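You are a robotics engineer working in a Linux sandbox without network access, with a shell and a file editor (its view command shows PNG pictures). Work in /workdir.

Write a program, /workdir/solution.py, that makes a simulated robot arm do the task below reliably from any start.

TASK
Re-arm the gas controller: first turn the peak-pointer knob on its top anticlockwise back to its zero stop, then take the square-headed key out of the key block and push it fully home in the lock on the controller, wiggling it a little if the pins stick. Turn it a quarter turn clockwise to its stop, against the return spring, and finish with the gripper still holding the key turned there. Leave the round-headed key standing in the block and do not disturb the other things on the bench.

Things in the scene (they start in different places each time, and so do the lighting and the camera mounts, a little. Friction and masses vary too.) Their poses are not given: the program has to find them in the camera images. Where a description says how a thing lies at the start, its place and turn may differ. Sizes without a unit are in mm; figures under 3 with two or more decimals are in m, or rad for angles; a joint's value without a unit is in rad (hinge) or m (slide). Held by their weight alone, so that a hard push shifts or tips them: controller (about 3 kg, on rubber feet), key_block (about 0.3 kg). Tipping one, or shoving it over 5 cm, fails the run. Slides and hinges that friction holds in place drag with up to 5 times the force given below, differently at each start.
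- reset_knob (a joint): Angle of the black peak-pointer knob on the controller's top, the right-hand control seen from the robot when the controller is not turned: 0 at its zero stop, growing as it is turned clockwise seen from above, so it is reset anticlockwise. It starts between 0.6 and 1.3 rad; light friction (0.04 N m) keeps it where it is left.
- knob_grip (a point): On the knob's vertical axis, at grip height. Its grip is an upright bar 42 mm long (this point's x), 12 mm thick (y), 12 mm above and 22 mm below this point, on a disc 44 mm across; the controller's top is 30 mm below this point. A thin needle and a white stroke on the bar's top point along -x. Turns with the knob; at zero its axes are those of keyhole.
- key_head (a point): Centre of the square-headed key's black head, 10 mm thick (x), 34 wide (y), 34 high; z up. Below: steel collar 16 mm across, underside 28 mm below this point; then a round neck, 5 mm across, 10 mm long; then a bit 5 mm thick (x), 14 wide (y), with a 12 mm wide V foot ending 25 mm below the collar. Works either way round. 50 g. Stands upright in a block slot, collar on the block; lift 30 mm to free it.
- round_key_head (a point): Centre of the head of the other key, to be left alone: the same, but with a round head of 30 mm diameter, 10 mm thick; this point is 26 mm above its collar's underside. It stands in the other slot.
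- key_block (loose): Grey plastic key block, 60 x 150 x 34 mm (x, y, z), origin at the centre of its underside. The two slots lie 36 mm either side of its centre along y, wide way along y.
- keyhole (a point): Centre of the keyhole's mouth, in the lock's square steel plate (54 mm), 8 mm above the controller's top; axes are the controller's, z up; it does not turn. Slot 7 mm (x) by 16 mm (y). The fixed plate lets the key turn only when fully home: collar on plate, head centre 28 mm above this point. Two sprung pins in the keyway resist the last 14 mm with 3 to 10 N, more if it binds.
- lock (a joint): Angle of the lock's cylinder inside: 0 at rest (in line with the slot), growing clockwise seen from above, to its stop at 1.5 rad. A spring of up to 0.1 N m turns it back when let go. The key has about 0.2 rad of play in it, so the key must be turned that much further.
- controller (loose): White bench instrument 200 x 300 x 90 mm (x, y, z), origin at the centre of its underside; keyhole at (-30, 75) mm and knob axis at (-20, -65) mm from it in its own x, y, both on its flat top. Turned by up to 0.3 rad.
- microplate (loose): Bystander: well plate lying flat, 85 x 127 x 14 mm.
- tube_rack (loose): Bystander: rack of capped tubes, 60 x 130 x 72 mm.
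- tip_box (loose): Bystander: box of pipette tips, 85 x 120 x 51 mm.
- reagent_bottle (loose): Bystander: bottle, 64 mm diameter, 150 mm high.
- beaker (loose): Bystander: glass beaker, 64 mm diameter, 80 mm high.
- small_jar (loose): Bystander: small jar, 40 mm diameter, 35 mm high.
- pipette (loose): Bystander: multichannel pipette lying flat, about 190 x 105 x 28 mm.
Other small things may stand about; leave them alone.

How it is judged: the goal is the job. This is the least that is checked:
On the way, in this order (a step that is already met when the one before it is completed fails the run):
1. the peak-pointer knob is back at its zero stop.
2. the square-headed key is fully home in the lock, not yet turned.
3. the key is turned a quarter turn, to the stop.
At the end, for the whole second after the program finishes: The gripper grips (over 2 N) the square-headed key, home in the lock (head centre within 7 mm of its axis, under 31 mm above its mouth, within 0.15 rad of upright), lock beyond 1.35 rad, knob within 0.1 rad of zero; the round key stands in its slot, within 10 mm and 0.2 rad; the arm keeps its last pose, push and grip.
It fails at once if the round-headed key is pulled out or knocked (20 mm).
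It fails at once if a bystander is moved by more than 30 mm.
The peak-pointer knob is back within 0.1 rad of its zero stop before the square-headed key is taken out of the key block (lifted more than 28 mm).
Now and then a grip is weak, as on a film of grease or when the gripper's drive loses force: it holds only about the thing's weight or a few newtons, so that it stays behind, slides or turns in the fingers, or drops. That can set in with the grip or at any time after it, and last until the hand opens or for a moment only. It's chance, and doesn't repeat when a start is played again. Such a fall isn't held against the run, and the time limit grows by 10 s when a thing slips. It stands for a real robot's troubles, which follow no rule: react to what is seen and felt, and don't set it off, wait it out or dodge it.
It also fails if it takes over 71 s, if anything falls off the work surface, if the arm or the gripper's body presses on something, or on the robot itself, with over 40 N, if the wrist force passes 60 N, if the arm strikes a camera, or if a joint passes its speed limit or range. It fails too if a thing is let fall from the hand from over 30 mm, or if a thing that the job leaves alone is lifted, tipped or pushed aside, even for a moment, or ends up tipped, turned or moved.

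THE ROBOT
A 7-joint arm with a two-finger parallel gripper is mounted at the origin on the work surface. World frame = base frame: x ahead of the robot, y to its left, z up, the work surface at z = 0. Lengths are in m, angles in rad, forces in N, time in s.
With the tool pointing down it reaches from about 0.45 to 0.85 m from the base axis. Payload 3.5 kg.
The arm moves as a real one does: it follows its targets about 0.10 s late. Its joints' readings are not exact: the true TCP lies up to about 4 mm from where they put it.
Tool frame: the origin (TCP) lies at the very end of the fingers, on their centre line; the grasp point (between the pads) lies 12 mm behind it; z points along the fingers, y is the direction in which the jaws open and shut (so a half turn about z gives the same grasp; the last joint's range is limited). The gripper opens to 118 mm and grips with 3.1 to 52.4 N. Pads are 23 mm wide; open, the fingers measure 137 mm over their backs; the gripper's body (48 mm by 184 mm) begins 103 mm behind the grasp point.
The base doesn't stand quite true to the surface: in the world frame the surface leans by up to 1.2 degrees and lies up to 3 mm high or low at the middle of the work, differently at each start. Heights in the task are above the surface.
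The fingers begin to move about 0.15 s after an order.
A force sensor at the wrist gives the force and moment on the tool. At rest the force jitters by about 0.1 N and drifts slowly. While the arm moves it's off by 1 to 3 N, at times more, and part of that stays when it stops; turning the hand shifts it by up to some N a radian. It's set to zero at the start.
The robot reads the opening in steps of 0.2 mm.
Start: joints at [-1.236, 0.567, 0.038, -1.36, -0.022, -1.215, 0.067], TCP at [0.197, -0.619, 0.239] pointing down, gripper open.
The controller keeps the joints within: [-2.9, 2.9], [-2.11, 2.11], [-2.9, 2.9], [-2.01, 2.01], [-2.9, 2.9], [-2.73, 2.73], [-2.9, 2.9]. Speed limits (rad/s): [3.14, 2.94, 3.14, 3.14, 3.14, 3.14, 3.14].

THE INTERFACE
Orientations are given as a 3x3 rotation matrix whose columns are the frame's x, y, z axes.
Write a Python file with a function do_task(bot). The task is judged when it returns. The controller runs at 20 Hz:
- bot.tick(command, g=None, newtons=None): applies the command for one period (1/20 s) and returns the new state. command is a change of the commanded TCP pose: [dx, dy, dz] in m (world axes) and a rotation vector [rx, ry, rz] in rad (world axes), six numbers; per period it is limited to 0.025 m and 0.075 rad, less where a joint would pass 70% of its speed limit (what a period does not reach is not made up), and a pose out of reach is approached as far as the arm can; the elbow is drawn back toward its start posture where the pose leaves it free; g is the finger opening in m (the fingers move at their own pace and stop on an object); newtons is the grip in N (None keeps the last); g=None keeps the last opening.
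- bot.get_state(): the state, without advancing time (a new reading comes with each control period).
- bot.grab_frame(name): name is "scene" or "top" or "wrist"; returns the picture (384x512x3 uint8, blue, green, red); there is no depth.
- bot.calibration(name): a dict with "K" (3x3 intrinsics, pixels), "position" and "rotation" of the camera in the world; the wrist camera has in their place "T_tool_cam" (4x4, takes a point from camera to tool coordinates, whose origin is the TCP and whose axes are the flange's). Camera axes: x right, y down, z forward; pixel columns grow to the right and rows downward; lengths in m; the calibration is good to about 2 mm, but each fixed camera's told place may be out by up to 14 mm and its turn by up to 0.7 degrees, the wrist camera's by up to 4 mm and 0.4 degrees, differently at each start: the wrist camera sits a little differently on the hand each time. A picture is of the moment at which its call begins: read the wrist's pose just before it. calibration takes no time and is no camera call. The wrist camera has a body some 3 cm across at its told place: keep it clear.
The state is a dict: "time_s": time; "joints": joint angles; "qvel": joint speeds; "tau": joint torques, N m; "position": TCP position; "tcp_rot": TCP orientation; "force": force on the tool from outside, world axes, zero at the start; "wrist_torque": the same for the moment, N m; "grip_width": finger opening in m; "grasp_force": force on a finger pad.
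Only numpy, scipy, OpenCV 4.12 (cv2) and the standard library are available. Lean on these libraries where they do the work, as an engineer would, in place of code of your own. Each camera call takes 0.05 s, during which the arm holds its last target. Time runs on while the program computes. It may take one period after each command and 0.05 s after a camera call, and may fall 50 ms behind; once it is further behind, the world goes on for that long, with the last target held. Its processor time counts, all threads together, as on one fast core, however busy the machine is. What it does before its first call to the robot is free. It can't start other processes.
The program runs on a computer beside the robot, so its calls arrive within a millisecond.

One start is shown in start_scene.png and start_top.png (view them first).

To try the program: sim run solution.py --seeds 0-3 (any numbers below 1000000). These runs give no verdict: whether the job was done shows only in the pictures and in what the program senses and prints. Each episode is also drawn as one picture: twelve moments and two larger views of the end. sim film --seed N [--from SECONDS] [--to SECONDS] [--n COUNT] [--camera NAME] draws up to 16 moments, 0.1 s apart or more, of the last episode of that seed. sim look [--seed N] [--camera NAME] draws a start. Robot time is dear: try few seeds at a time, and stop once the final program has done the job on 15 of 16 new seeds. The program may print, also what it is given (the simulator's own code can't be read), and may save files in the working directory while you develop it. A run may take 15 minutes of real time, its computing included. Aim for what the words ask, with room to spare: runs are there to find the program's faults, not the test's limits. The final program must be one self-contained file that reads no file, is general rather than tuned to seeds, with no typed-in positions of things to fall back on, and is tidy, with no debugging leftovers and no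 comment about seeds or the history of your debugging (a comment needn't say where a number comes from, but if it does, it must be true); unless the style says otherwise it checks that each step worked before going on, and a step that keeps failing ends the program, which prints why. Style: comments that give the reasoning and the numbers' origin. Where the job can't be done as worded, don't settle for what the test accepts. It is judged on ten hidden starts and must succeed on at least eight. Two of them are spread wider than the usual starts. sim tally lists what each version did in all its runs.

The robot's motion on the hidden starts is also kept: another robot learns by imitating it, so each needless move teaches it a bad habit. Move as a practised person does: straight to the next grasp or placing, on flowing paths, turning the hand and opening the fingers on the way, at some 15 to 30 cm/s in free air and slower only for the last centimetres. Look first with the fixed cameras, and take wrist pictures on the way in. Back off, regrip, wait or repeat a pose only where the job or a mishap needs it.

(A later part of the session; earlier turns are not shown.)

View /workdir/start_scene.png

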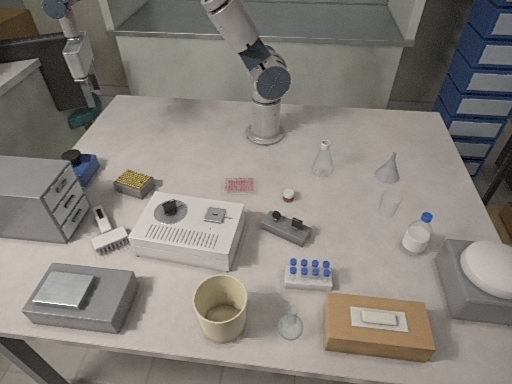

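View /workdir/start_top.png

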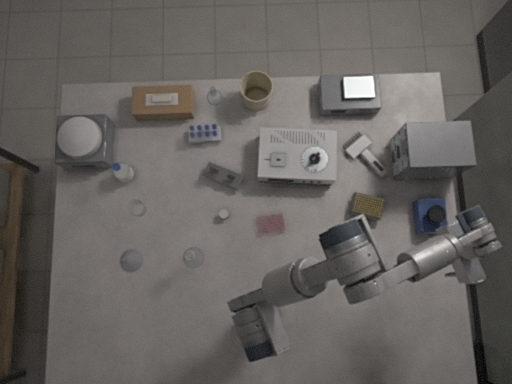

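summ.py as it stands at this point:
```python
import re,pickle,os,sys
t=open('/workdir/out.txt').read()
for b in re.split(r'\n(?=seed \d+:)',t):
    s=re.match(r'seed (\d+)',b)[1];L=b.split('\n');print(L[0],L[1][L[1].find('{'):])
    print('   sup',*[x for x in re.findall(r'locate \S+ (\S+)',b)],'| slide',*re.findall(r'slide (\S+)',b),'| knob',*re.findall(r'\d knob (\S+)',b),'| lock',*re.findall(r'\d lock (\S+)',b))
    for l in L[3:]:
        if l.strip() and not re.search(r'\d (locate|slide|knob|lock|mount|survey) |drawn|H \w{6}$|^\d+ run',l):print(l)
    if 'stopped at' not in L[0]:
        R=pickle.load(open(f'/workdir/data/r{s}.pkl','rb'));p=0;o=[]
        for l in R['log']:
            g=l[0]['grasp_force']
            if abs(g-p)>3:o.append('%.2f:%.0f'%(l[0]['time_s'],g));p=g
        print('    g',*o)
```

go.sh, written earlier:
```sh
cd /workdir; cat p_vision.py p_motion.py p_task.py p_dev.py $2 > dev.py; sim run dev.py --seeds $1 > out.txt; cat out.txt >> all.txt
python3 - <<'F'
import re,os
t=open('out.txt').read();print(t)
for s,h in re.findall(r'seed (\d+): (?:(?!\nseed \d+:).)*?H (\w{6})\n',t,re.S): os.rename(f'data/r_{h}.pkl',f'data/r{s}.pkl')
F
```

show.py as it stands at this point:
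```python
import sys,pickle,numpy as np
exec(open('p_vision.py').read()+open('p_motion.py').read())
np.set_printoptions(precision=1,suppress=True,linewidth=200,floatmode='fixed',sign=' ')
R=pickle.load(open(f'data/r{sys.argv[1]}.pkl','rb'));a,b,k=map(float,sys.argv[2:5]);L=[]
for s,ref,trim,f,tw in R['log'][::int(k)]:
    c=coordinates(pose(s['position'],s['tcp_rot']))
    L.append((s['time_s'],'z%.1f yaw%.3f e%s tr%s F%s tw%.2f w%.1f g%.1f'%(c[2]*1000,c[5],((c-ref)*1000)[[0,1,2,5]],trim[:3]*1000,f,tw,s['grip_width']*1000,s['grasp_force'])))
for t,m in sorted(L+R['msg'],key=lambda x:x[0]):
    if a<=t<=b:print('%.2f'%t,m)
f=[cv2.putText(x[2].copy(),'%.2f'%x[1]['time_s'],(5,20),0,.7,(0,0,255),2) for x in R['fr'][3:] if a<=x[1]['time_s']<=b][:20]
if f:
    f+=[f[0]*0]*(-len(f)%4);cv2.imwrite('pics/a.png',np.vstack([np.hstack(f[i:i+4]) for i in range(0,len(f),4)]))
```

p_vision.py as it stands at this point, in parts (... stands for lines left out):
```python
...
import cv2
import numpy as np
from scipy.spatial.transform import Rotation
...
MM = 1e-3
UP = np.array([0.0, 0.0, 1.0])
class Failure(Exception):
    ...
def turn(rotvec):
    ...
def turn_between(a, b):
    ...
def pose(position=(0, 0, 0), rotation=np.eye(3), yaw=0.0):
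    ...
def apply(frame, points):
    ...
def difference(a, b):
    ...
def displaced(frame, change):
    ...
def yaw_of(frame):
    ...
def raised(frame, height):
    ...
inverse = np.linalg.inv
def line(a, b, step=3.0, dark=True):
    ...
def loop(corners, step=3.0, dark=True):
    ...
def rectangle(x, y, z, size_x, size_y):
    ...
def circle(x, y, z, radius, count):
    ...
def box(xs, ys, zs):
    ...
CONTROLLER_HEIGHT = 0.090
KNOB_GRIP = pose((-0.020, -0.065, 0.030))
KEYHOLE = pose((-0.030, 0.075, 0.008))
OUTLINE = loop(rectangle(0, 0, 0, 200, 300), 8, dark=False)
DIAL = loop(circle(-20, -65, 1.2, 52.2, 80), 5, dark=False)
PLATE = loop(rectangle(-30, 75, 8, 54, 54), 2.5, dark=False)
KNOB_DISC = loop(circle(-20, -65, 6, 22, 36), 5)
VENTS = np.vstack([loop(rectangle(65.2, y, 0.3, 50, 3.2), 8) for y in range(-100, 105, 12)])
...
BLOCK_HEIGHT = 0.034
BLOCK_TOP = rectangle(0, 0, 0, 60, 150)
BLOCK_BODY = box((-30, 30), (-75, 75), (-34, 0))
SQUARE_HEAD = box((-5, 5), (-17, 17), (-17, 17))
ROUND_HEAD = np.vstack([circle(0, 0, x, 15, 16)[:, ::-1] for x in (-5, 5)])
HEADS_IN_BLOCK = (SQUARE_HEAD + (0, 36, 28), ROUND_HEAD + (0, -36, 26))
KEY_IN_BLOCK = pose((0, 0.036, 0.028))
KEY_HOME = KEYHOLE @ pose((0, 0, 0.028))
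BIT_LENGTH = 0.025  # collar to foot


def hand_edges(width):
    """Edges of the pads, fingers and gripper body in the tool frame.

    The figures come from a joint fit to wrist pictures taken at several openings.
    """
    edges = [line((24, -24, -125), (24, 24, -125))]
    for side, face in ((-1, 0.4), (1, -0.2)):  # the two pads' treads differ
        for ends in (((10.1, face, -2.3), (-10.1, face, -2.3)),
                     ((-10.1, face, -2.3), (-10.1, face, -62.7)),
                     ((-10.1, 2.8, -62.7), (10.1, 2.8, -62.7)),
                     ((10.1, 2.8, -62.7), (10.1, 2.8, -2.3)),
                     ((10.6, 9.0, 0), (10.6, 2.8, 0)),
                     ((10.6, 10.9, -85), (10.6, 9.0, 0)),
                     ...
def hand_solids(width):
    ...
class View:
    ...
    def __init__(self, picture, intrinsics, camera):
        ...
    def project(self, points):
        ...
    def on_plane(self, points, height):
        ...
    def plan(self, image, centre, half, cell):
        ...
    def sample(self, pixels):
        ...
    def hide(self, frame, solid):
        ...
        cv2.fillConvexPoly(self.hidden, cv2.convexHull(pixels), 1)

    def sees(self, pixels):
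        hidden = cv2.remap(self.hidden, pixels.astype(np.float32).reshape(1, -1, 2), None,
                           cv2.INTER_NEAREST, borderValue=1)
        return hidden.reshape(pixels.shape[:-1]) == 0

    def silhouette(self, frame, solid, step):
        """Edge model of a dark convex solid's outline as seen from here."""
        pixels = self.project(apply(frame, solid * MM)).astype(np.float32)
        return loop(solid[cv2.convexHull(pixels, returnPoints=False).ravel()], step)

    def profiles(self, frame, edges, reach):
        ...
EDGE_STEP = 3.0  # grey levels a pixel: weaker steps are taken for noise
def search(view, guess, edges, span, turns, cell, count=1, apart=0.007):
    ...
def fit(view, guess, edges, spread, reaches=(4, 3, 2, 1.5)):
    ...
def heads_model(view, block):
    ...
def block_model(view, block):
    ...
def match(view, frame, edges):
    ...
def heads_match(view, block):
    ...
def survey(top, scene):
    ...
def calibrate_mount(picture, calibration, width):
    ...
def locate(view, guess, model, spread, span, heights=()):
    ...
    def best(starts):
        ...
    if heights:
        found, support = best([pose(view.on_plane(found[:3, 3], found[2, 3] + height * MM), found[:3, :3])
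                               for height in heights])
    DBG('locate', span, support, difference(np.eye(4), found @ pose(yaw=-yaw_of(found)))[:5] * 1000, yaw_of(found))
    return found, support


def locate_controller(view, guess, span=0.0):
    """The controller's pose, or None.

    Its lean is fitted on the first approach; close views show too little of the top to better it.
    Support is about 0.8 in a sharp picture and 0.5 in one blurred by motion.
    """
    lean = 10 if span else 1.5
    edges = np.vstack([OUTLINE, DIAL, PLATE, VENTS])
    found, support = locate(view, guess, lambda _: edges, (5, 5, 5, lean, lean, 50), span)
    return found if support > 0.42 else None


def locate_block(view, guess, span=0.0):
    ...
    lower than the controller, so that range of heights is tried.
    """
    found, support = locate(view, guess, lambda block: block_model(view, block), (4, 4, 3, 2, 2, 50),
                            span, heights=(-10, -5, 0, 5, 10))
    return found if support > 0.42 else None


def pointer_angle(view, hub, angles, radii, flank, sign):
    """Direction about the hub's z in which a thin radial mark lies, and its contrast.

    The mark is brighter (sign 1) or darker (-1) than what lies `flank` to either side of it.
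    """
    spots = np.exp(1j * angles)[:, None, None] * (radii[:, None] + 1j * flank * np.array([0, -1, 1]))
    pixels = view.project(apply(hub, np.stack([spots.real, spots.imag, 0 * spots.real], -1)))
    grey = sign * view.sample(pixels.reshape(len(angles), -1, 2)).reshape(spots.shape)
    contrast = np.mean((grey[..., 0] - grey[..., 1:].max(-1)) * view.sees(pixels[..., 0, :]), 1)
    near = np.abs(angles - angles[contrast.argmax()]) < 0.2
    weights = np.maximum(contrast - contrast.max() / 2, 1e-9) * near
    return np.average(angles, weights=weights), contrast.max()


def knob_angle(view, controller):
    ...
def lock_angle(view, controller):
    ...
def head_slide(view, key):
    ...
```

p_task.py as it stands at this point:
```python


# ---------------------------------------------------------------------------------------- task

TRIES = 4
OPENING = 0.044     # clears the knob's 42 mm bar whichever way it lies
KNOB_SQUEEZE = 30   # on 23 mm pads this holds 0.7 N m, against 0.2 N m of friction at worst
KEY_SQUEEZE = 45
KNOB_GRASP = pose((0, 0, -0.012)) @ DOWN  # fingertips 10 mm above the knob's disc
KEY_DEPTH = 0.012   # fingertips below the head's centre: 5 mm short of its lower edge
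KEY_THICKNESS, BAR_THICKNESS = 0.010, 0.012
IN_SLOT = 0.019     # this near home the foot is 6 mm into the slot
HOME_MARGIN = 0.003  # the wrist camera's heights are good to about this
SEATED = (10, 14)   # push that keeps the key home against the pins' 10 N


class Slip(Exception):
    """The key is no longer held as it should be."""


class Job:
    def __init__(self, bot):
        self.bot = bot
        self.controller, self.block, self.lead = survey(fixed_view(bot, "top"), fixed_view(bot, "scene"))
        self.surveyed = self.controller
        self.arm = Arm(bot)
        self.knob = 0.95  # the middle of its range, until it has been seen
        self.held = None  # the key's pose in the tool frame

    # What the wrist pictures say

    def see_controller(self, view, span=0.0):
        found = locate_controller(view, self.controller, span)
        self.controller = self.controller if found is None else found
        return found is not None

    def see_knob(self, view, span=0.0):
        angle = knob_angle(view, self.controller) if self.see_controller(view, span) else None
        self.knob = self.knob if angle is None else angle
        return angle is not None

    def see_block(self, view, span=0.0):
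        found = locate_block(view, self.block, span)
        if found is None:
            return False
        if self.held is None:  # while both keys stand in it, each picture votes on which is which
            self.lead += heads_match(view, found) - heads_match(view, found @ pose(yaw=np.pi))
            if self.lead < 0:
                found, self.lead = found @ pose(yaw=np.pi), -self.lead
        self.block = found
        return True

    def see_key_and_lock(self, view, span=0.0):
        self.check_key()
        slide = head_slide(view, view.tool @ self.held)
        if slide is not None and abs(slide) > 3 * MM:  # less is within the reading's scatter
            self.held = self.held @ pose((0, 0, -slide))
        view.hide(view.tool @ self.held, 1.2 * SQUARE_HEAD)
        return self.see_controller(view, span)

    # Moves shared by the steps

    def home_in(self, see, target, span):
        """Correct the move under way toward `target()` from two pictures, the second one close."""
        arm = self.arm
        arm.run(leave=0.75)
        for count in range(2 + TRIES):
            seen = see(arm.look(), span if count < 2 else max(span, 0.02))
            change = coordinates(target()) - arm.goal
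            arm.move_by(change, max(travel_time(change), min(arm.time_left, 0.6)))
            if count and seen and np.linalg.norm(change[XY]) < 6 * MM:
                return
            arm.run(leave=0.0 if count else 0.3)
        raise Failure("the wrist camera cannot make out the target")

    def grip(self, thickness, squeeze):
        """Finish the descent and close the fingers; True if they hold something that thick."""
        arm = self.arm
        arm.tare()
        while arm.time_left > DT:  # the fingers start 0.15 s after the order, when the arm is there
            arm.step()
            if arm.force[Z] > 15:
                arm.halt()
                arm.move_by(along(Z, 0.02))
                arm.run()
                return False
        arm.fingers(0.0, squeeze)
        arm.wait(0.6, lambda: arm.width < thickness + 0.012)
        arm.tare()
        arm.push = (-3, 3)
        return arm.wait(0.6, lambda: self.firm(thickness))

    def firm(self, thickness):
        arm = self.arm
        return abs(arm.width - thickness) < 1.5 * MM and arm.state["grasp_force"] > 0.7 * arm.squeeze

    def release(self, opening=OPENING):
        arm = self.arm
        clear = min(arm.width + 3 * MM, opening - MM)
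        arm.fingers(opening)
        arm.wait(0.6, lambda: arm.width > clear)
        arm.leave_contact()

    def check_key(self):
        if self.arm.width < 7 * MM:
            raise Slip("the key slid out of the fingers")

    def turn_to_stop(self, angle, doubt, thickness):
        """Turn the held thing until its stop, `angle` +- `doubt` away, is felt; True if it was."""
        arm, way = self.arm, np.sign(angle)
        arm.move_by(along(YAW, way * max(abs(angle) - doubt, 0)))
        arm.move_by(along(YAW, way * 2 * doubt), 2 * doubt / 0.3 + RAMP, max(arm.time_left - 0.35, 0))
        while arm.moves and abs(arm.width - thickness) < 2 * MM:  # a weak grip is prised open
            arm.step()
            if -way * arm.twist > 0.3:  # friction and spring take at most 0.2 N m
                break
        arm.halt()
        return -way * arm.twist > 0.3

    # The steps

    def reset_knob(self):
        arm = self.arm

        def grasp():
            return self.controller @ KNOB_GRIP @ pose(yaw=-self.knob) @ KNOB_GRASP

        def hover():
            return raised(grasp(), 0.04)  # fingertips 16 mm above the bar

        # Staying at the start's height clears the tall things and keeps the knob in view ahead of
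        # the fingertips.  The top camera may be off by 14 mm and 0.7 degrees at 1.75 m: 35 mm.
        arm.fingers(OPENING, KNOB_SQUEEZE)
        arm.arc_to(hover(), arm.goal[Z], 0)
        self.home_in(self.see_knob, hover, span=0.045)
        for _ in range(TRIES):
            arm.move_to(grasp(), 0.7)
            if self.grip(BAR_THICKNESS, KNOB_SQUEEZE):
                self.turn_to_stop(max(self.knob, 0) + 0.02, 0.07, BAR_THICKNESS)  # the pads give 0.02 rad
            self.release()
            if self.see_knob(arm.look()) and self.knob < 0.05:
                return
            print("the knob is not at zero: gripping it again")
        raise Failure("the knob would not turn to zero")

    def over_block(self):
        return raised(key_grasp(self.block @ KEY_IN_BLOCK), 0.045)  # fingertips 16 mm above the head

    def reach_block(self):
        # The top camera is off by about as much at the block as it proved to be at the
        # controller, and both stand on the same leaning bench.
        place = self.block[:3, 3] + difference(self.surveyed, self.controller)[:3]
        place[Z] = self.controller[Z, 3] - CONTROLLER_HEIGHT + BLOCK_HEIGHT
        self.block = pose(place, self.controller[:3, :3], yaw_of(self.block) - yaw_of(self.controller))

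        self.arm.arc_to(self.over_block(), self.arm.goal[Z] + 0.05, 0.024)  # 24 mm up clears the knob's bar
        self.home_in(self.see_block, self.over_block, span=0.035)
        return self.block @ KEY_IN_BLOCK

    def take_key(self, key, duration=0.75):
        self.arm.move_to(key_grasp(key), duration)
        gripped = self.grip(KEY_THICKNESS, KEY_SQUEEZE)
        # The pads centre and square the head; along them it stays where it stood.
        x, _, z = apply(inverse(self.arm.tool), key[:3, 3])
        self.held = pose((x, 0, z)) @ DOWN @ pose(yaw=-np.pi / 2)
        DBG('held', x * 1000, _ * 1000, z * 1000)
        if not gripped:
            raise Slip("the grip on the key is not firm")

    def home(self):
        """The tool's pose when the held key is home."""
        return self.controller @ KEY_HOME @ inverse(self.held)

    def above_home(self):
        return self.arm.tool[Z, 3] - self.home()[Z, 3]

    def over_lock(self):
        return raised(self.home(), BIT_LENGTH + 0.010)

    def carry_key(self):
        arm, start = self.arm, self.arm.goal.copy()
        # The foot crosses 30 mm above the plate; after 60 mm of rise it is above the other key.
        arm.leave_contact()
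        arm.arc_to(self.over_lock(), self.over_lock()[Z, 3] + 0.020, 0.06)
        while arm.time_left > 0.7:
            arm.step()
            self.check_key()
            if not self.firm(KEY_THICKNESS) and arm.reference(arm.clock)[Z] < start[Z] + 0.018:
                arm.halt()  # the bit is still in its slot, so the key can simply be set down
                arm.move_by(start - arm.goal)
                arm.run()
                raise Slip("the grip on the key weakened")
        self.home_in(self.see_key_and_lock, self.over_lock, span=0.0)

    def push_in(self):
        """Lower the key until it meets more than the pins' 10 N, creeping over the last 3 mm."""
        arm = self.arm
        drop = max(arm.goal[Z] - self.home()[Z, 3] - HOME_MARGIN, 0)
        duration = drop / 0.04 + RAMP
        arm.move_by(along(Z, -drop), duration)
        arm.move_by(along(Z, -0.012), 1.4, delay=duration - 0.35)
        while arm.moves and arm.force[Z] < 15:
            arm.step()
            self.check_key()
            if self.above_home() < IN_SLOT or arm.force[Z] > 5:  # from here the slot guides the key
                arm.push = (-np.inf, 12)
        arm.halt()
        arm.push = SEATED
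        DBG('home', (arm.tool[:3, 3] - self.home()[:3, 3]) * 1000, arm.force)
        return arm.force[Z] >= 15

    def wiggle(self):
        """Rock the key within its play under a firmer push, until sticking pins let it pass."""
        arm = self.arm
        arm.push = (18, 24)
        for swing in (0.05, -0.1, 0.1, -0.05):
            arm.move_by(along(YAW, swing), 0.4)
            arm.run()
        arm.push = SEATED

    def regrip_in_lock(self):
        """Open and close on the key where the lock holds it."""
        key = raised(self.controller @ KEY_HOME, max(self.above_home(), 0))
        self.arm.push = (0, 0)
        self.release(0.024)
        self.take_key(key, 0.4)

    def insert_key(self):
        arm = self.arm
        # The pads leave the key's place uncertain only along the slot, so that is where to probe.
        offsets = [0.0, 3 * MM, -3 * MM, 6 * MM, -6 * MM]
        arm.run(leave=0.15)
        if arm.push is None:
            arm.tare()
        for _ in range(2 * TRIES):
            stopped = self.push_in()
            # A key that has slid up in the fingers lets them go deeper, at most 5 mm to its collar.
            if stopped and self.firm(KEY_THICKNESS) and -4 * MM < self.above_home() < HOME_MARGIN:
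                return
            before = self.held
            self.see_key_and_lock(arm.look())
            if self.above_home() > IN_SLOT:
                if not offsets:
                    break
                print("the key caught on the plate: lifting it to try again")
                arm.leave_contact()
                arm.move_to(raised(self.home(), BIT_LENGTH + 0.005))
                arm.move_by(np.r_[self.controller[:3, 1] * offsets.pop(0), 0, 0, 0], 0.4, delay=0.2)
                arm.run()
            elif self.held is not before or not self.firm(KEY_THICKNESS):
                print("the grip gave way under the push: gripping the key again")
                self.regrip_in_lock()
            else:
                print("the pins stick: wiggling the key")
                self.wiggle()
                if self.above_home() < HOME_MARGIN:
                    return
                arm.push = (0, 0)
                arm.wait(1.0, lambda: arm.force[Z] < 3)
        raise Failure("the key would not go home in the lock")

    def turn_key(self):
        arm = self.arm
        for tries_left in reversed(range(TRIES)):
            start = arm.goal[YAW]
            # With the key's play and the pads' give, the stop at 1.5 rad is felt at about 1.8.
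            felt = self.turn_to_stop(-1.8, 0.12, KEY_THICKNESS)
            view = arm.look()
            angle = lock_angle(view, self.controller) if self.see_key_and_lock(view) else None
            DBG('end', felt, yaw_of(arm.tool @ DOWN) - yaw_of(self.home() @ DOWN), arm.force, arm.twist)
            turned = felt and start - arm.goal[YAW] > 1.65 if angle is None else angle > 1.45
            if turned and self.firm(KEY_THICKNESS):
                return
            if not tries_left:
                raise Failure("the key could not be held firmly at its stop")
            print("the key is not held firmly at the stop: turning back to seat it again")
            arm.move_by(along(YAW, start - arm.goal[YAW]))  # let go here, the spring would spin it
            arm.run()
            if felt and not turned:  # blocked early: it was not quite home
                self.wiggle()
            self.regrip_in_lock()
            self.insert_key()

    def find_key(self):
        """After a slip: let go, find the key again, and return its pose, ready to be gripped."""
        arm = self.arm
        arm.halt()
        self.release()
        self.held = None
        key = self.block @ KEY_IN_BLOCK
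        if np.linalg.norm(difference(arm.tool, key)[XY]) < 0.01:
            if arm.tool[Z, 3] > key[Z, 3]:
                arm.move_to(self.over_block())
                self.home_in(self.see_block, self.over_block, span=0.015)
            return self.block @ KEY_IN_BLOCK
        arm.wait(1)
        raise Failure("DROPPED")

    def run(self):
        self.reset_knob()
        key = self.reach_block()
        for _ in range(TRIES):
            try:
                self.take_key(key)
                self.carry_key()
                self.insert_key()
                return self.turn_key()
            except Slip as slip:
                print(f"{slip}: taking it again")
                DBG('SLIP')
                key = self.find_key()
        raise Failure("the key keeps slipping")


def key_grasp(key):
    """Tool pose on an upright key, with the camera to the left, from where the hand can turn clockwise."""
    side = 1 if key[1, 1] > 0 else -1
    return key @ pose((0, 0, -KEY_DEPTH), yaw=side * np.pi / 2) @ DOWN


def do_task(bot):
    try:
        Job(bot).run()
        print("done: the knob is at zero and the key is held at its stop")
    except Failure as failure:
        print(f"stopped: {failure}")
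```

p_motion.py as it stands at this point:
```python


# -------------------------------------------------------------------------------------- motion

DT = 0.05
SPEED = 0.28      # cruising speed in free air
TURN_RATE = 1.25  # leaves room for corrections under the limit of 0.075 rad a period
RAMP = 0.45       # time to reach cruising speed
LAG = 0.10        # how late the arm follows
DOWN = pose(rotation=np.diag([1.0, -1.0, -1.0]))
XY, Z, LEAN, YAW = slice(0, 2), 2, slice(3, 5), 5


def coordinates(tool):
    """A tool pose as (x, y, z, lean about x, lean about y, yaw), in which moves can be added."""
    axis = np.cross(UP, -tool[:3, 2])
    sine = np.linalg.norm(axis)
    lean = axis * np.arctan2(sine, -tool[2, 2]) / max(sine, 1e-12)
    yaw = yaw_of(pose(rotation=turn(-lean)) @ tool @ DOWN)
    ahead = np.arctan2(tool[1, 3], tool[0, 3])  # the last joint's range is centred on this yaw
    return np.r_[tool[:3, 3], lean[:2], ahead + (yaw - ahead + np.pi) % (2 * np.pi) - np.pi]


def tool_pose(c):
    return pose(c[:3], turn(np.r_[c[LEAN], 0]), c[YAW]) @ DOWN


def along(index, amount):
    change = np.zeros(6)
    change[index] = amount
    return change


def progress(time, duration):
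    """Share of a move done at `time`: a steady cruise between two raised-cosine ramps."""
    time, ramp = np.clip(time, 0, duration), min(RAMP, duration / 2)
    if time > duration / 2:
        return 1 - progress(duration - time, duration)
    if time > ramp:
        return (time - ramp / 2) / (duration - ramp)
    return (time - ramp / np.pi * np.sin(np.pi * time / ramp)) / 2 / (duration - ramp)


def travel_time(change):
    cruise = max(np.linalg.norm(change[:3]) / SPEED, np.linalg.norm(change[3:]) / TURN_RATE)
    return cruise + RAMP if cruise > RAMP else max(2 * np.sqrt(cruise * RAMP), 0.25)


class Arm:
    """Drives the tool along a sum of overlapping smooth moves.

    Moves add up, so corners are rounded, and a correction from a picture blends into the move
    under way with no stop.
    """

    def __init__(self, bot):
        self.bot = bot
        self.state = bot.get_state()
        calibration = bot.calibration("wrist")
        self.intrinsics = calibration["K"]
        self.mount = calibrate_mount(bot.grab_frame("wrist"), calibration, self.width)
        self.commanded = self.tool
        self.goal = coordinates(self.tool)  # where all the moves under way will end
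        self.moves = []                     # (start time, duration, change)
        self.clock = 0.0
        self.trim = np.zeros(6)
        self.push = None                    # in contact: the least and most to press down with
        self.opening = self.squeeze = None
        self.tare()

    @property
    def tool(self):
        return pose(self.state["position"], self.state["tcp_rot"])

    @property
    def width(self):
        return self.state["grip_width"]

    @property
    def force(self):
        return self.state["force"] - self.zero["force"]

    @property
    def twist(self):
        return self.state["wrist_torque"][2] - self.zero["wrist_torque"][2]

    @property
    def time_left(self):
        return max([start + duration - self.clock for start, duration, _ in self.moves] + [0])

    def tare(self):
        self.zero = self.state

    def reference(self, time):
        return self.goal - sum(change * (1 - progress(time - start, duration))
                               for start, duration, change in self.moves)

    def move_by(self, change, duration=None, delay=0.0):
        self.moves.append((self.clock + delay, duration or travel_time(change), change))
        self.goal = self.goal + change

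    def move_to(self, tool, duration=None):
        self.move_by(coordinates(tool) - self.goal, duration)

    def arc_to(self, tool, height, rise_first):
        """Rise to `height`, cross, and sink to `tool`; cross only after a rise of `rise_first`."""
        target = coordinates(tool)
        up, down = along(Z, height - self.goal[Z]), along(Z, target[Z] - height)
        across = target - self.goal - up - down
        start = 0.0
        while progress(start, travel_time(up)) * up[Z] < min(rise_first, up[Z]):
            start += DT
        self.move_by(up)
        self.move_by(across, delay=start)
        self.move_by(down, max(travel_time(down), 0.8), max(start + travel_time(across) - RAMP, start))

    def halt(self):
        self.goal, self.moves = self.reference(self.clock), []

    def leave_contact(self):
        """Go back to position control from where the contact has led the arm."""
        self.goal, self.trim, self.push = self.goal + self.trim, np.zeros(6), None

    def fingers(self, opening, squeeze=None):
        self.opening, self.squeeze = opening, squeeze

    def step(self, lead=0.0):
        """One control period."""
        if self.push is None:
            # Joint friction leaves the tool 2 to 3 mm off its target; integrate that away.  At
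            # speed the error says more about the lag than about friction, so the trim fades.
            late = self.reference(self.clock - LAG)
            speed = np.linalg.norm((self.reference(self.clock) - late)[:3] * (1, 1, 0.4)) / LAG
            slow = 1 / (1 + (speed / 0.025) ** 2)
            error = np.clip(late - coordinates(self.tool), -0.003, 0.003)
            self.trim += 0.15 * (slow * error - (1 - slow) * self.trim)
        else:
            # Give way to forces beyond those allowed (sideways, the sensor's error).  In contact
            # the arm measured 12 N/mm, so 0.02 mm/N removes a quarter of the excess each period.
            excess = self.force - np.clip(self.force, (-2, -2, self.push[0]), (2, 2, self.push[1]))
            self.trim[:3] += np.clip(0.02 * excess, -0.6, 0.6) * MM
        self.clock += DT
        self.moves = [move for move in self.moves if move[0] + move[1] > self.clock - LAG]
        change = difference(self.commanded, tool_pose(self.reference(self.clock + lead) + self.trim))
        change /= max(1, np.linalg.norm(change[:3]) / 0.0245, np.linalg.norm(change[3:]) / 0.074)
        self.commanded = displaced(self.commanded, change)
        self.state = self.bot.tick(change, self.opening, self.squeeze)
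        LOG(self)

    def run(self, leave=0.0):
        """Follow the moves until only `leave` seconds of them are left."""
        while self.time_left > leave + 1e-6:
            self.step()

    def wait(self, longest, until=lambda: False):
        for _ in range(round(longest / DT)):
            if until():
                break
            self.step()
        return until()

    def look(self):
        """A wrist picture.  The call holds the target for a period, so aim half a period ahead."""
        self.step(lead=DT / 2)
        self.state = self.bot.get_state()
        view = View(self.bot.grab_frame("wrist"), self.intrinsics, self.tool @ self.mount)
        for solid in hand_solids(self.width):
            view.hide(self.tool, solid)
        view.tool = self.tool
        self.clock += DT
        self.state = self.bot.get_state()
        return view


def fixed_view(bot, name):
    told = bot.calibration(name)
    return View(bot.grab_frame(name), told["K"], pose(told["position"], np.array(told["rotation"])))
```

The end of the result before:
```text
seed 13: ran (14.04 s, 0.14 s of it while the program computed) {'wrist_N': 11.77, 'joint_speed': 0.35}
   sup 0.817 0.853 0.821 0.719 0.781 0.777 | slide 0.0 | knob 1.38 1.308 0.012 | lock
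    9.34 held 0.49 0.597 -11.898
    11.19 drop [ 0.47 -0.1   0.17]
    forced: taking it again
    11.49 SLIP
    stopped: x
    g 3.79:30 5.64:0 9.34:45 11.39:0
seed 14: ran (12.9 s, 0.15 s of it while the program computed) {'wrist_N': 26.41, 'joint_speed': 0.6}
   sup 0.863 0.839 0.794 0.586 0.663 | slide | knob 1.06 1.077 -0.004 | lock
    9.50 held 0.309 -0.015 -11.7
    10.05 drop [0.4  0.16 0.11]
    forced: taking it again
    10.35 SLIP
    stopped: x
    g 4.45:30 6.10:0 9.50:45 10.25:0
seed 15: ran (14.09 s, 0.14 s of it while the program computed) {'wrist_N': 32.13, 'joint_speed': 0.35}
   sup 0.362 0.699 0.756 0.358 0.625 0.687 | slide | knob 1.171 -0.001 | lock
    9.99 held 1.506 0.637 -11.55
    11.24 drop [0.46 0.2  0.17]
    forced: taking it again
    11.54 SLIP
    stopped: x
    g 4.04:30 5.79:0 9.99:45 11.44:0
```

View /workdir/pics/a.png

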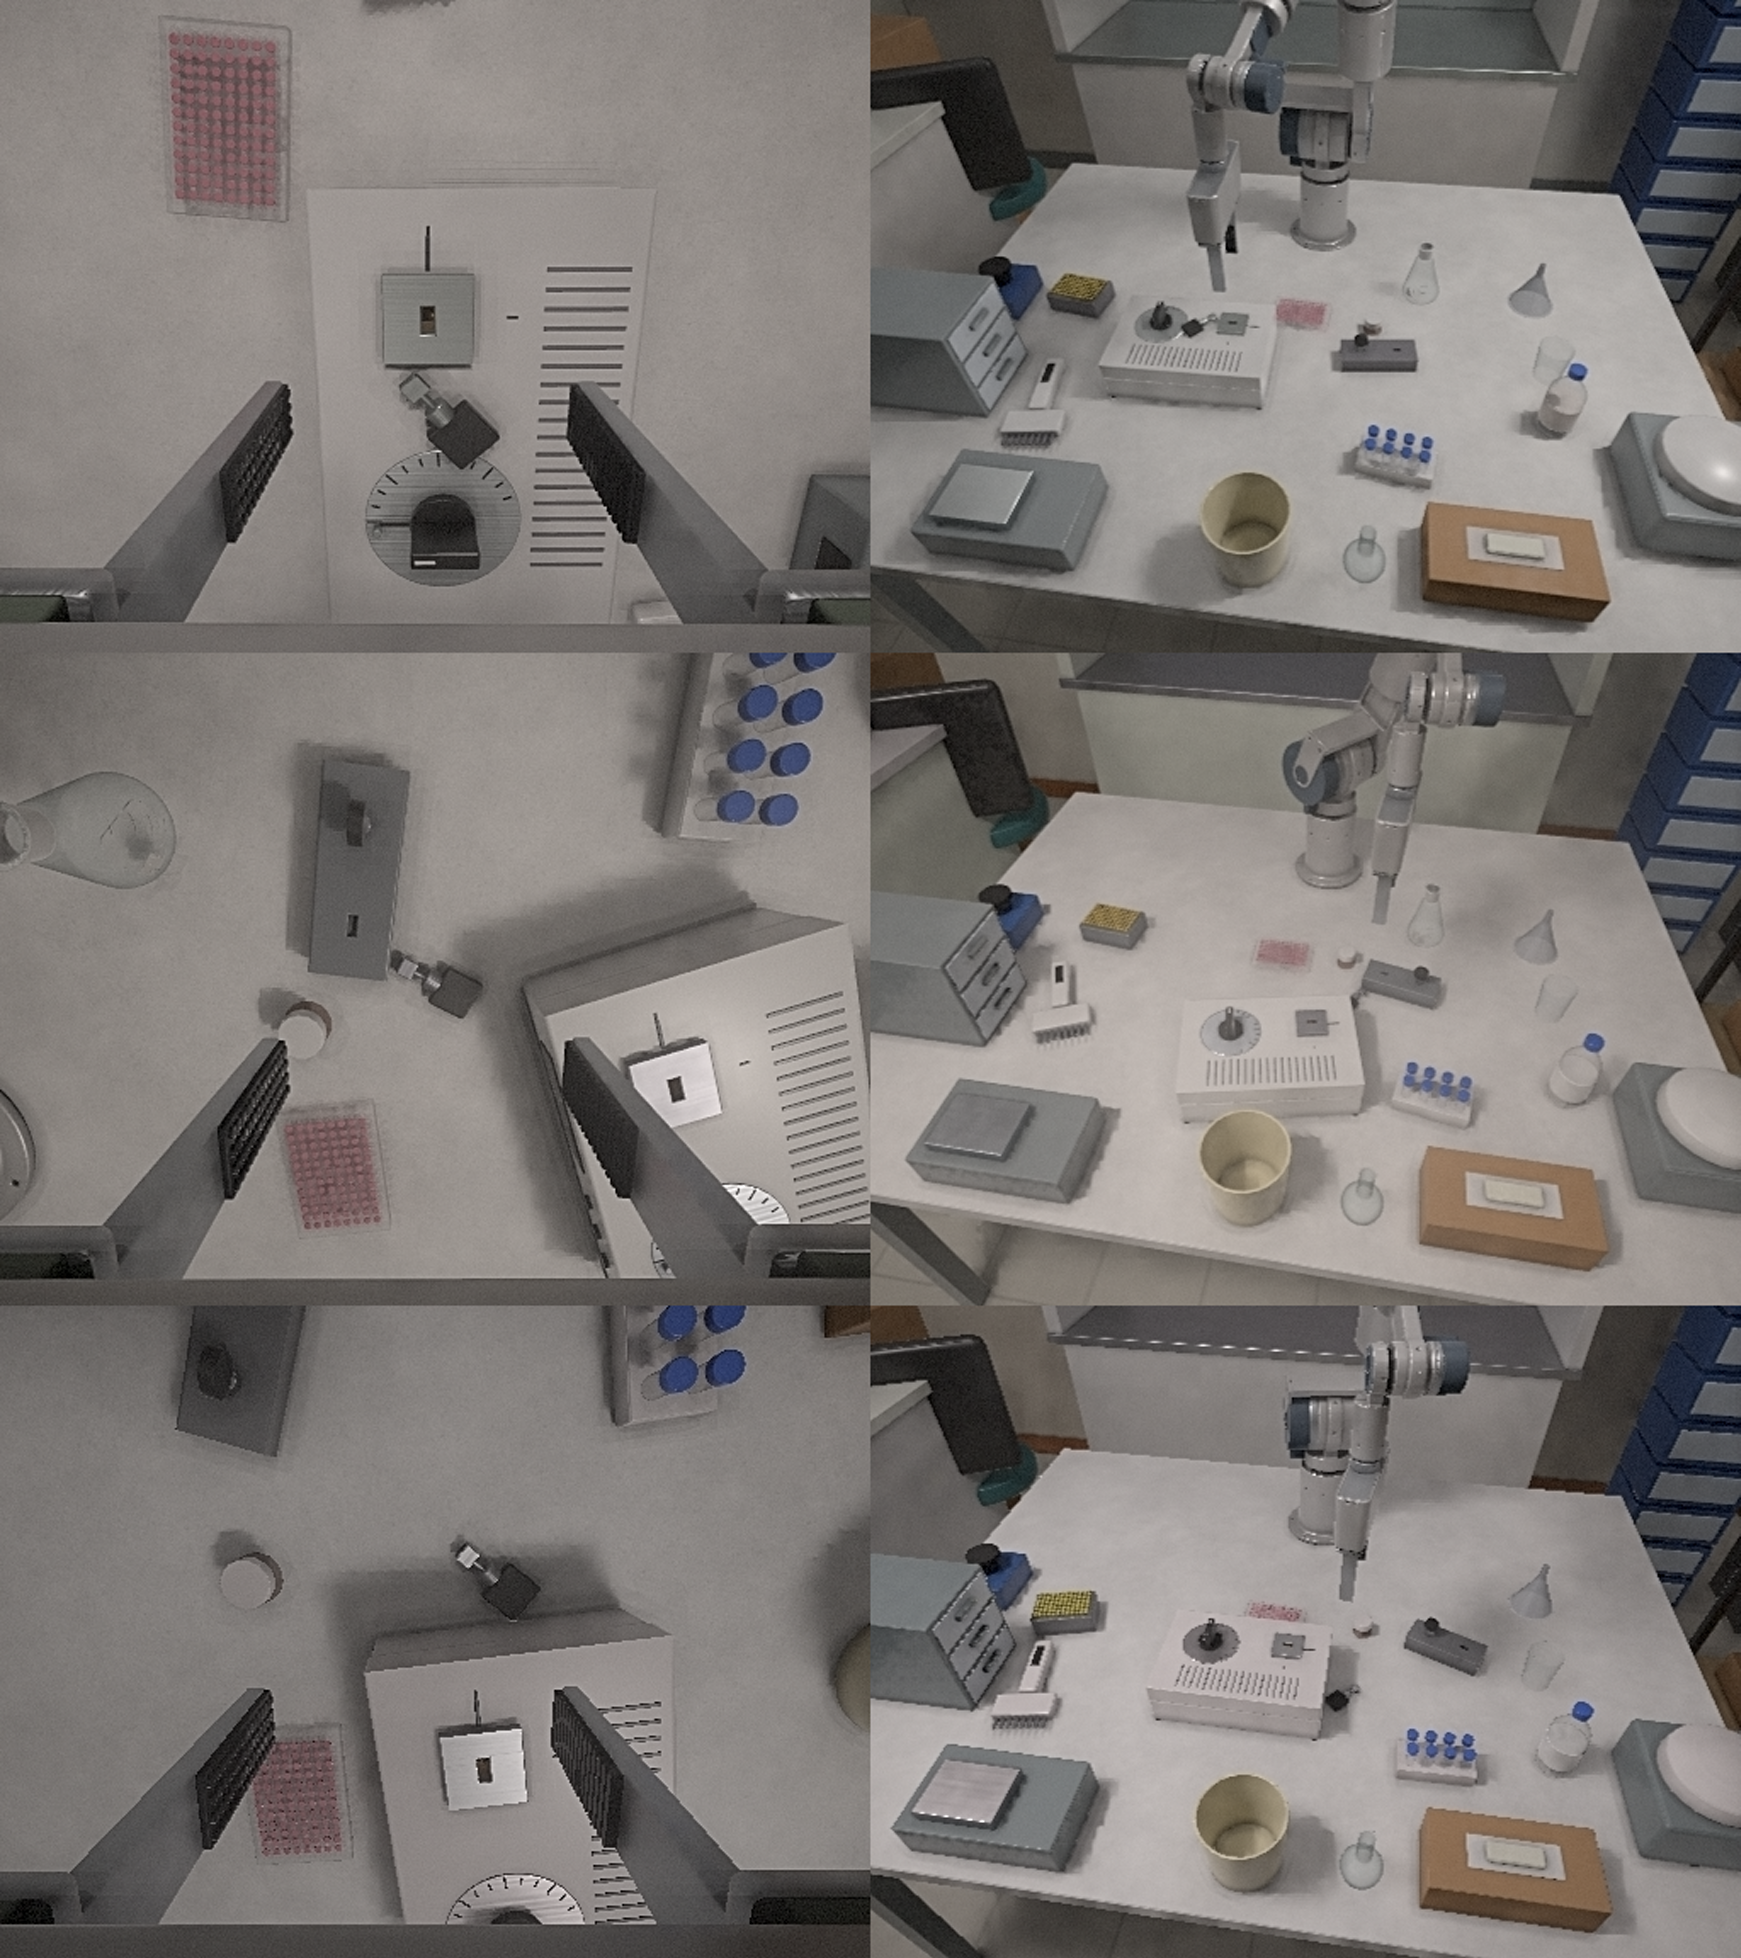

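```bash
cd /workdir; python3 - <<'E'
def rep(s,a,b):
    assert a in s,a
    return s.replace(a,b)
s=open('p_vision.py').read()
a=s.index("def locate_controller(");b=s.index("def pointer_angle(")
s=s[:a]+'''def locate_controller(view, guess, span):
    """The lean is fitted on the first approach; close views show too little to better it."""
    lean = 10 if span else 1.5
    edges = np.vstack([OUTLINE, DIAL, PLATE, VENTS])
    return locate(view, guess, lambda _: edges, (5, 5, 5, lean, lean, 50), span)


def locate_block(view, guess, span):
    """The block is too small to show its lean.  A bench leaning 1.2 degrees puts it up to 10 mm
    higher or lower than the controller, so that range of heights is tried."""
    return locate(view, guess, lambda block: block_model(view, block), (4, 4, 3, 2, 2, 50), span,
                  heights=(-10, -5, 0, 5, 10))


def stands_at(view, key):
    """Whether the square head is seen upright within a few millimetres of this pose."""
    edges = view.silhouette(key, SQUARE_HEAD, 1.5)
    found, _ = fit(view, key, edges, (1, 1, 3, 10, 10, 50), (3, 2))
    DBG('stands', match(view, found, edges), view.share_seen(found, edges))
    return match(view, found, edges) * view.share_seen(found, edges) > 0.55


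def locate_lying_key(view, surface, span, plausible=lambda place: True):
    """Resting frame and score of a key lying within `span` of a point on a level surface.

    The dark square head is searched for; the shank then tells which of four ways the key points.
    """
    head = loop(rectangle(0, 0, 11, 34, 34), 2)
    key = np.vstack([head, LYING_SHANK])
    found = [(pose(surface), 0.0)]
    for score, place in search(view, pose(surface), head, span, np.arange(0, np.pi / 2, 0.16),
                               0.002, count=5, apart=0.02):
        for quarter in range(4 * plausible(place[:3, 3])):
            rest, _ = fit(view, place @ pose(yaw=quarter * np.pi / 2), key, (3, 3, 3, 10, 10, 100))
            agreement = min(match(view, rest, head), match(view, rest, LYING_SHANK))
            found.append((rest, (score + agreement) / 2 * view.share_seen(rest, key)))
    DBG('lying', surface[2], np.sort([f[1] for f in found])[::-1][:6], max(found, key=lambda entry: entry[1])[0][:3, 3] * 1000)
    return max(found, key=lambda entry: entry[1])


'''+s[b:]
s=rep(s,'''    def silhouette(''','''    def share_seen(self, frame, edges):
        return self.sees(self.project(apply(frame, edges[:, :3]))).mean()

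    def silhouette(''')
s=rep(s,'''BIT_LENGTH = 0.025  # collar to foot
''','''BIT_LENGTH = 0.025  # collar to foot

# A fallen key's resting frame lies on the surface under its head, with x from the bit to the head.
# It rests on the head's end (5 mm from its axis) and the collar (8 mm), about 43 mm apart.
KEY_LYING = pose((0, 0, 0.0062), turn((0, np.pi / 2 + 3 / 43, 0)), yaw=np.pi)
LYING_SHANK = np.vstack([line((x0, side * y0, 9), (x1, side * y1, 9), 1.2, dark=False)
                         for x0, y0, x1, y1 in ((-24, 8, -28, 8), (-29, 2.5, -37, 2.5),
                                                (-38, 7, -47, 7), (-47, 6, -53, 0))
                         for side in (-1, 1)])
''')
open('p_vision.py','w').write(s)

s=open('p_task.py').read()
a=s.index("    def see_controller(");b=s.index("    def see_key_and_lock(")
s=s[:a]+'''    def see_controller(self, view, span=0.0):
        found, support = locate_controller(view, self.controller, span)
        if support > ROUGH_FIT:
            self.controller = found
        return support > GOOD_FIT

    def see_knob(self, view, span=0.0):
        good = self.see_controller(view, span)
        angle = knob_angle(view, self.controller)
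        if angle is not None:
            self.knob = angle
        return good and angle is not None

    def see_block(self, view, span=0.0):
        found, support = locate_block(view, self.block, span)
        if support > GOOD_FIT and self.held is None:
            # Until the key has been touched, each good picture has a vote on which head is which.
            self.lead += heads_match(view, found) - heads_match(view, found @ pose(yaw=np.pi))
            if self.lead < 0:
                found, self.lead = found @ pose(yaw=np.pi), -self.lead
        if support > ROUGH_FIT:
            self.block = found
        return support > GOOD_FIT

'''+s[b:]
s=rep(s,"SEATED = (","""ROUGH_FIT = 0.28    # support in pictures blurred by motion was 0.35 or more: enough to steer by
GOOD_FIT = 0.52     # in sharp ones it was 0.6 to 0.9: needed before any contact
SEATED = (""")
s=rep(s,"0.0 if count else 0.3)","0.0 if count else 0.35)")
a=s.index("    def find_key(");b=s.index("def key_grasp(")
s=s[:a]+'''    # After a slip

    def find_key(self):
        """Let go, find the key, and return its pose standing in a slot with the hand over it."""
        arm = self.arm
        arm.halt()
        self.release()
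        if np.linalg.norm(difference(arm.tool, self.block @ KEY_IN_BLOCK)[:3]) < 0.016:
            return self.block @ KEY_IN_BLOCK  # it never left the block, nor the fingers
        # Look from where it was lost, then from higher up along the way it was carried.
        ends = self.controller[:3, 3], self.block[:3, 3]
        for place, height in ((arm.goal, 0.18), (sum(ends) / 2, 0.26), (ends[0], 0.26), (ends[1], 0.26)):
            arm.fingers(0.1)
            arm.move_to(pose(np.r_[place[XY], height], yaw=arm.goal[YAW]) @ DOWN)
            arm.run()
            view = arm.look()
            if stands_at(view, self.block @ KEY_IN_BLOCK):
                arm.fingers(OPENING)
                arm.arc_to(self.over_block(), height, 0)
                self.home_in(self.see_block, self.over_block, span=0.015)
                return self.block @ KEY_IN_BLOCK
            on_pins = raised(self.controller @ KEY_HOME, 0.011)
            if stands_at(view, on_pins):
                return self.go_over(on_pins)
            rest, score = self.see_lying_key(view)
            if score > LYING_FIT:
                try:
                    return self.go_over(self.stand_in_lock(self.lay_on_controller(rest)))
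                except Slip as slip:
                    self.note(slip)
                    return self.find_key()
        raise Failure("the key fell and is not to be seen")

    def see_lying_key(self, view):
        """The best sighting of the key on the controller, on the block or on the bench."""
        def level(place):
            for thing, half in ((self.controller, (0.1, 0.15)), (self.block, (0.03, 0.075))):
                if np.all(np.abs(apply(inverse(thing), place)[XY]) < half):
                    return thing[Z, 3]
            return bench

        bench = (self.controller[Z, 3] - CONTROLLER_HEIGHT + self.block[Z, 3] - BLOCK_HEIGHT) / 2
        return max((locate_lying_key(view, np.r_[view.tool[XY, 3], z], 0.22, lambda p, z=z: level(p) == z)
                    for z in (bench, self.block[Z, 3], self.controller[Z, 3])), key=lambda f: f[1])

    def touch_down(self, tool):
        """Lower to about `tool` until something is touched, ease off 1 mm; the TCP's touch height."""
        arm = self.arm
        arm.tare()
        arm.move_to(raised(tool, 0.006), 0.9)
        arm.move_by(along(Z, -0.014), 1.6, delay=0.6)
        while arm.moves and arm.force[Z] < 5:
            arm.step()
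        arm.halt()
        height = arm.tool[Z, 3]
        DBG('touch', (height - tool[Z, 3]) * 1000, arm.force)
        arm.move_by(along(Z, height + MM - arm.goal[Z]), 0.15)
        return height

    def pick_lying_key(self, rest, grasp, thickness):
        """Grip a lying key from the sides; `grasp` is the tool's pose, touching, in the resting frame."""
        arm = self.arm
        arm.fingers(thickness + 0.012)
        arm.arc_to(raised(rest @ grasp, 0.05), max(arm.goal[Z], self.controller[Z, 3] + 0.07), 0.02)
        arm.run()
        closer, score = locate_lying_key(arm.look(), rest[:3, 3], 0.025)
        if score > LYING_FIT:
            rest = closer
        arm.move_to(raised(rest @ grasp, 0.05))
        rest = raised(rest, self.touch_down(rest @ grasp) - (rest @ grasp)[Z, 3])
        if not self.grip(thickness, KEY_SQUEEZE):
            raise Slip("the fingers missed the fallen key")
        self.held = inverse(arm.tool) @ rest @ KEY_LYING
        self.held[1, 3] = 0  # the pads centre it
        arm.leave_contact()

    def lay_on_controller(self, rest):
        """Move a fallen key to the controller's bare corner, where the hand has room to lean.

        It is taken by the collar, where the fingers stand out least from its outline.
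        """
        arm = self.arm
        grasp = pose((-0.032, 0, 0), yaw=np.pi) @ DOWN  # the pads end 3.5 mm short of the head
        if abs(coordinates(rest @ grasp)[YAW] - np.arctan2(rest[1, 3], rest[0, 3])) > 2.4:
            grasp = grasp @ pose(yaw=np.pi)  # keep the last joint well inside its 2.9 rad
        self.pick_lying_key(rest, grasp, 0.016)
        rest = self.controller @ pose((0.055, 0.095, 0), yaw=np.pi / 2)
        arm.arc_to(raised(rest @ grasp, 0.03), self.controller[Z, 3] + 0.07, self.controller[Z, 3] + 0.03 - arm.goal[Z])
        arm.run(leave=0.2)
        self.check_key()
        self.touch_down(rest @ grasp)
        self.release()
        return rest

    def stand_in_lock(self, rest):
        """Put the laid-out key in the lock and let go of it; returns its pose there.

        The quarter turn from lying to upright is shared between two leans of the hand: 52 degrees
        to pick it up, and the rest, away from the base (the elbow cannot fold enough for the other
        way), at the lock.
        """
        arm, lean = self.arm, np.radians(52)
        grasp = pose((0, 0, 0.0115 * np.sin(lean)), turn((0, lean, 0)), np.pi) @ DOWN  # on the pads' corners
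        self.pick_lying_key(rest, grasp, 0.034)
        arm.arc_to(self.over_lock(), self.over_lock()[Z, 3] + 0.015, 0.05)
        self.home_in(self.see_controller, self.over_lock, span=0.0)
        for offset in PROBES:  # held by its edges, the key's place is uncertain across the slot
            self.aim(offset * self.controller[:3, 0])
            self.push_in()
            if self.above_home() < IN_SLOT:
                key = raised(self.controller @ KEY_HOME, max(self.above_home(), 0))
                arm.push = (0, 0)
                self.release(0.05)
                return key
        raise Failure("the key could not be stood in the lock")

    def go_over(self, key):
        """Bring the open hand over a key standing in the lock."""
        arm, hover = self.arm, raised(key_grasp(key), 0.045)
        arm.fingers(0.05)
        arm.arc_to(hover, max(arm.goal[Z], hover[Z, 3] + 0.01), 0.035)
        arm.run(leave=0.1)
        return key

    def note(self, slip):
        self.slips += 1
        if self.slips > TRIES:
            raise Failure(f"{slip}, once too often")
        print(f"{slip}: taking it again")
        DBG('SLIP')

    def run(self):
        self.reset_knob()
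        key = self.reach_block()
        while True:
            try:
                self.take_key(key)
                if np.linalg.norm(difference(self.arm.tool, self.home())[XY]) > 0.01:
                    self.carry_key()
                self.insert_key()
                return self.turn_key()
            except Slip as slip:
                self.note(slip)
                key = self.find_key()


'''+s[b:]
s=rep(s,"        self.held = None  #","        self.slips = 0\n        self.held = None  #")
s=rep(s,'''                arm.leave_contact()
                arm.move_to(raised(self.home(), BIT_LENGTH + 0.005))
                arm.move_by(np.r_[self.controller[:3, 1] * offsets.pop(0), 0, 0, 0], 0.4, delay=0.2)
                arm.run()
''','''                self.aim(offsets.pop(0) * self.controller[:3, 1])
''')
s=rep(s,"[0.0, 3 * MM, -3 * MM, 6 * MM, -6 * MM]","list(PROBES)")
s=rep(s,"SEATED = (","PROBES = np.array([0, 3, -3, 6, -6]) * MM  # pictures show the mouth 9.5 mm wide: +-2 mm each\nSEATED = (")
s=rep(s,"    def push_in(self):",'''    def aim(self, offset):
        """Hold the key's foot 5 mm over the keyhole, shifted by `offset`."""
        arm = self.arm
        arm.leave_contact()
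        arm.move_to(raised(self.home(), BIT_LENGTH + 0.005))
        arm.move_by(np.r_[offset, 0, 0, 0], 0.3, delay=0.15)
        arm.run()
        arm.tare()

    def push_in(self):''')
open('p_task.py','w').write(s)
s=open('p_motion.py').read()
s=rep(s,"        self.goal, self.trim, self.push = self.goal + self.trim, np.zeros(6), None","        if self.push is not None:\n            self.goal, self.trim, self.push = self.goal + self.trim, np.zeros(6), None")
open('p_motion.py','w').write(s)
E
sed '/^def fk/,$d' x_drop0.py > x_drop.py; bash go.sh 13-15 x_drop.py >/dev/null; python3 summ.py; grep drawn out.txt
```

```text
seed 13: ran (12.25 s, 0.2 s of it while the program computed) {'wrist_N': 25.41, 'joint_speed': 0.35}
   sup 0.833 0.85 0.826 0.745 0.781 | slide | knob 1.422 1.311 0.016 | lock
    9.28 held 0.454 0.545 -11.827
    9.88 drop [0.44 0.2  0.13]
    forced: taking it again
    10.18 SLIP
    10.73 stands 0.221 1.0
    10.73 stands 0.0 0.0
    10.73 lying 0.003 [0.85 0.55 0.54 0.53 0.51 0.36] [572.5  201.99  -1.22]
    10.80 lying 0.037 [0.54 0.49 0.47 0.47 0.47 0.45] [443.68  98.88  36.53]
    10.80 lying 0.092 [0.] [448.07 130.02  92.22]
    Traceback (most recent call last):
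      File "/workdir/dev.py", line 1089, in run
        self.carry_key()
        ~~~~~~~~~~~~~~^^
      File "/workdir/dev.py", line 1137, in carry
        Arm.step=step;Job.carry_key=_carry;_carry(self)
                                           ~~~~~~^^^^^^
      File "/workdir/dev.py", line 847, in carry_key
        arm.step()
        ~~~~~~~~^^
      File "/workdir/dev.py", line 1135, in step
        if a.clock>t0: a.opening=.02;Arm.step=_step;DBG('drop',a.tool[:3,3]);a.wait(.3);raise Slip('forced')
                                                                                        ^^^^^^^^^^^^^^^^^^^^
    program.Slip: forced
    During handling of the above exception, another exception occurred:
    Traceback (most recent call last):
      File "/workdir/dev.py", line 1126, in do_task
        try:_do(p)
            ~~~^^^
      File "/workdir/dev.py", line 1105, in do_task
        Job(bot).run()
        ~~~~~~~~~~~~^^
      File "/workdir/dev.py", line 1094, in run
        key = self.find_key()
      File "/workdir/dev.py", line 976, in find_key
        if score > LYING_FIT:
                   ^^^^^^^^^
    NameError: name 'LYING_FIT' is not defined
    g 3.78:30 5.63:0 9.28:45 10.08:0
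seed 14: ran (13.71 s, 0.21 s of it while the program computed) {'wrist_N': 27.02, 'joint_speed': 0.6}
   sup 0.863 0.837 0.799 0.589 0.674 0.887 | slide 0.0 | knob 1.059 1.082 -0.006 | lock
    9.39 held 0.436 0.151 -11.996
    11.14 drop [0.6  0.04 0.17]
    forced: taking it again
    11.44 SLIP
    12.19 stands 0.451 0.52
    12.19 stands 0.401 1.0
    12.19 lying 0.001 [0.] [604.61  38.82   0.62]
    12.19 lying 0.033 [0.] [604.61  38.82  32.8 ]
    12.26 lying 0.092 [0.77 0.57 0.57 0.57 0.56 0.53] [565.85  34.87  95.54]
    Traceback (most recent call last):
      File "/workdir/dev.py", line 1089, in run
        self.carry_key()
        ~~~~~~~~~~~~~~^^
      File "/workdir/dev.py", line 1137, in carry
        Arm.step=step;Job.carry_key=_carry;_carry(self)
                                           ~~~~~~^^^^^^
      File "/workdir/dev.py", line 854, in carry_key
        self.home_in(self.see_key_and_lock, self.over_lock, span=0.0)
        ~~~~~~~~~~~~^^^^^^^^^^^^^^^^^^^^^^^^^^^^^^^^^^^^^^^^^^^^^^^^^
      File "/workdir/dev.py", line 734, in home_in
        arm.run(leave=0.0 if count else 0.35)
        ~~~~~~~^^^^^^^^^^^^^^^^^^^^^^^^^^^^^^
      File "/workdir/dev.py", line 630, in run
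        self.step()
        ~~~~~~~~~^^
      File "/workdir/dev.py", line 1135, in step
        if a.clock>t0: a.opening=.02;Arm.step=_step;DBG('drop',a.tool[:3,3]);a.wait(.3);raise Slip('forced')
                                                                                        ^^^^^^^^^^^^^^^^^^^^
    program.Slip: forced
    During handling of the above exception, another exception occurred:
    Traceback (most recent call last):
      File "/workdir/dev.py", line 1126, in do_task
        try:_do(p)
            ~~~^^^
      File "/workdir/dev.py", line 1105, in do_task
        Job(bot).run()
        ~~~~~~~~~~~~^^
      File "/workdir/dev.py", line 1094, in run
        key = self.find_key()
      File "/workdir/dev.py", line 976, in find_key
        if score > LYING_FIT:
                   ^^^^^^^^^
    NameError: name 'LYING_FIT' is not defined
    g 4.39:30 6.04:0 9.39:45 11.34:0
seed 15: ran (13.79 s, 0.19 s of it while the program computed) {'wrist_N': 32.61, 'joint_speed': 0.35}
   sup 0.362 0.707 0.747 0.382 0.569 | slide | knob 0.975 1.154 -0.013 | lock
    9.54 held 2.424 0.943 -11.891
    11.34 drop [0.51 0.06 0.17]
    forced: taking it again
    11.64 SLIP
    12.29 stands 0.0 0.0
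    12.29 stands 0.456 1.0
    12.29 lying 0.0 [0.55 0.52 0.49 0.48 0.47 0.41] [665.96  -7.9    8.32]
    12.34 lying 0.035 [0.] [526.56 -13.89  35.01]
    12.34 lying 0.09 [0.64 0.63 0.63 0.54 0.48 0.44] [ 529.95 -135.25   88.28]
    Traceback (most recent call last):
      File "/workdir/dev.py", line 1089, in run
        self.carry_key()
        ~~~~~~~~~~~~~~^^
      File "/workdir/dev.py", line 1137, in carry
        Arm.step=step;Job.carry_key=_carry;_carry(self)
                                           ~~~~~~^^^^^^
      File "/workdir/dev.py", line 847, in carry_key
        arm.step()
        ~~~~~~~~^^
      File "/workdir/dev.py", line 1135, in step
        if a.clock>t0: a.opening=.02;Arm.step=_step;DBG('drop',a.tool[:3,3]);a.wait(.3);raise Slip('forced')
                                                                                        ^^^^^^^^^^^^^^^^^^^^
    program.Slip: forced
    During handling of the above exception, another exception occurred:
    Traceback (most recent call last):
      File "/workdir/dev.py", line 1126, in do_task
        try:_do(p)
            ~~~^^^
      File "/workdir/dev.py", line 1105, in do_task
        Job(bot).run()
        ~~~~~~~~~~~~^^
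      File "/workdir/dev.py", line 1094, in run
        key = self.find_key()
      File "/workdir/dev.py", line 976, in find_key
        if score > LYING_FIT:
                   ^^^^^^^^^
    NameError: name 'LYING_FIT' is not defined
    g 3.99:30 5.74:0 9.54:45 11.54:0
seed 13 drawn, picture: /workdir/pics/film_44_13.png
seed 14 drawn, picture: /workdir/pics/film_44_14.png
seed 15 drawn, picture: /workdir/pics/film_44_15.png
```

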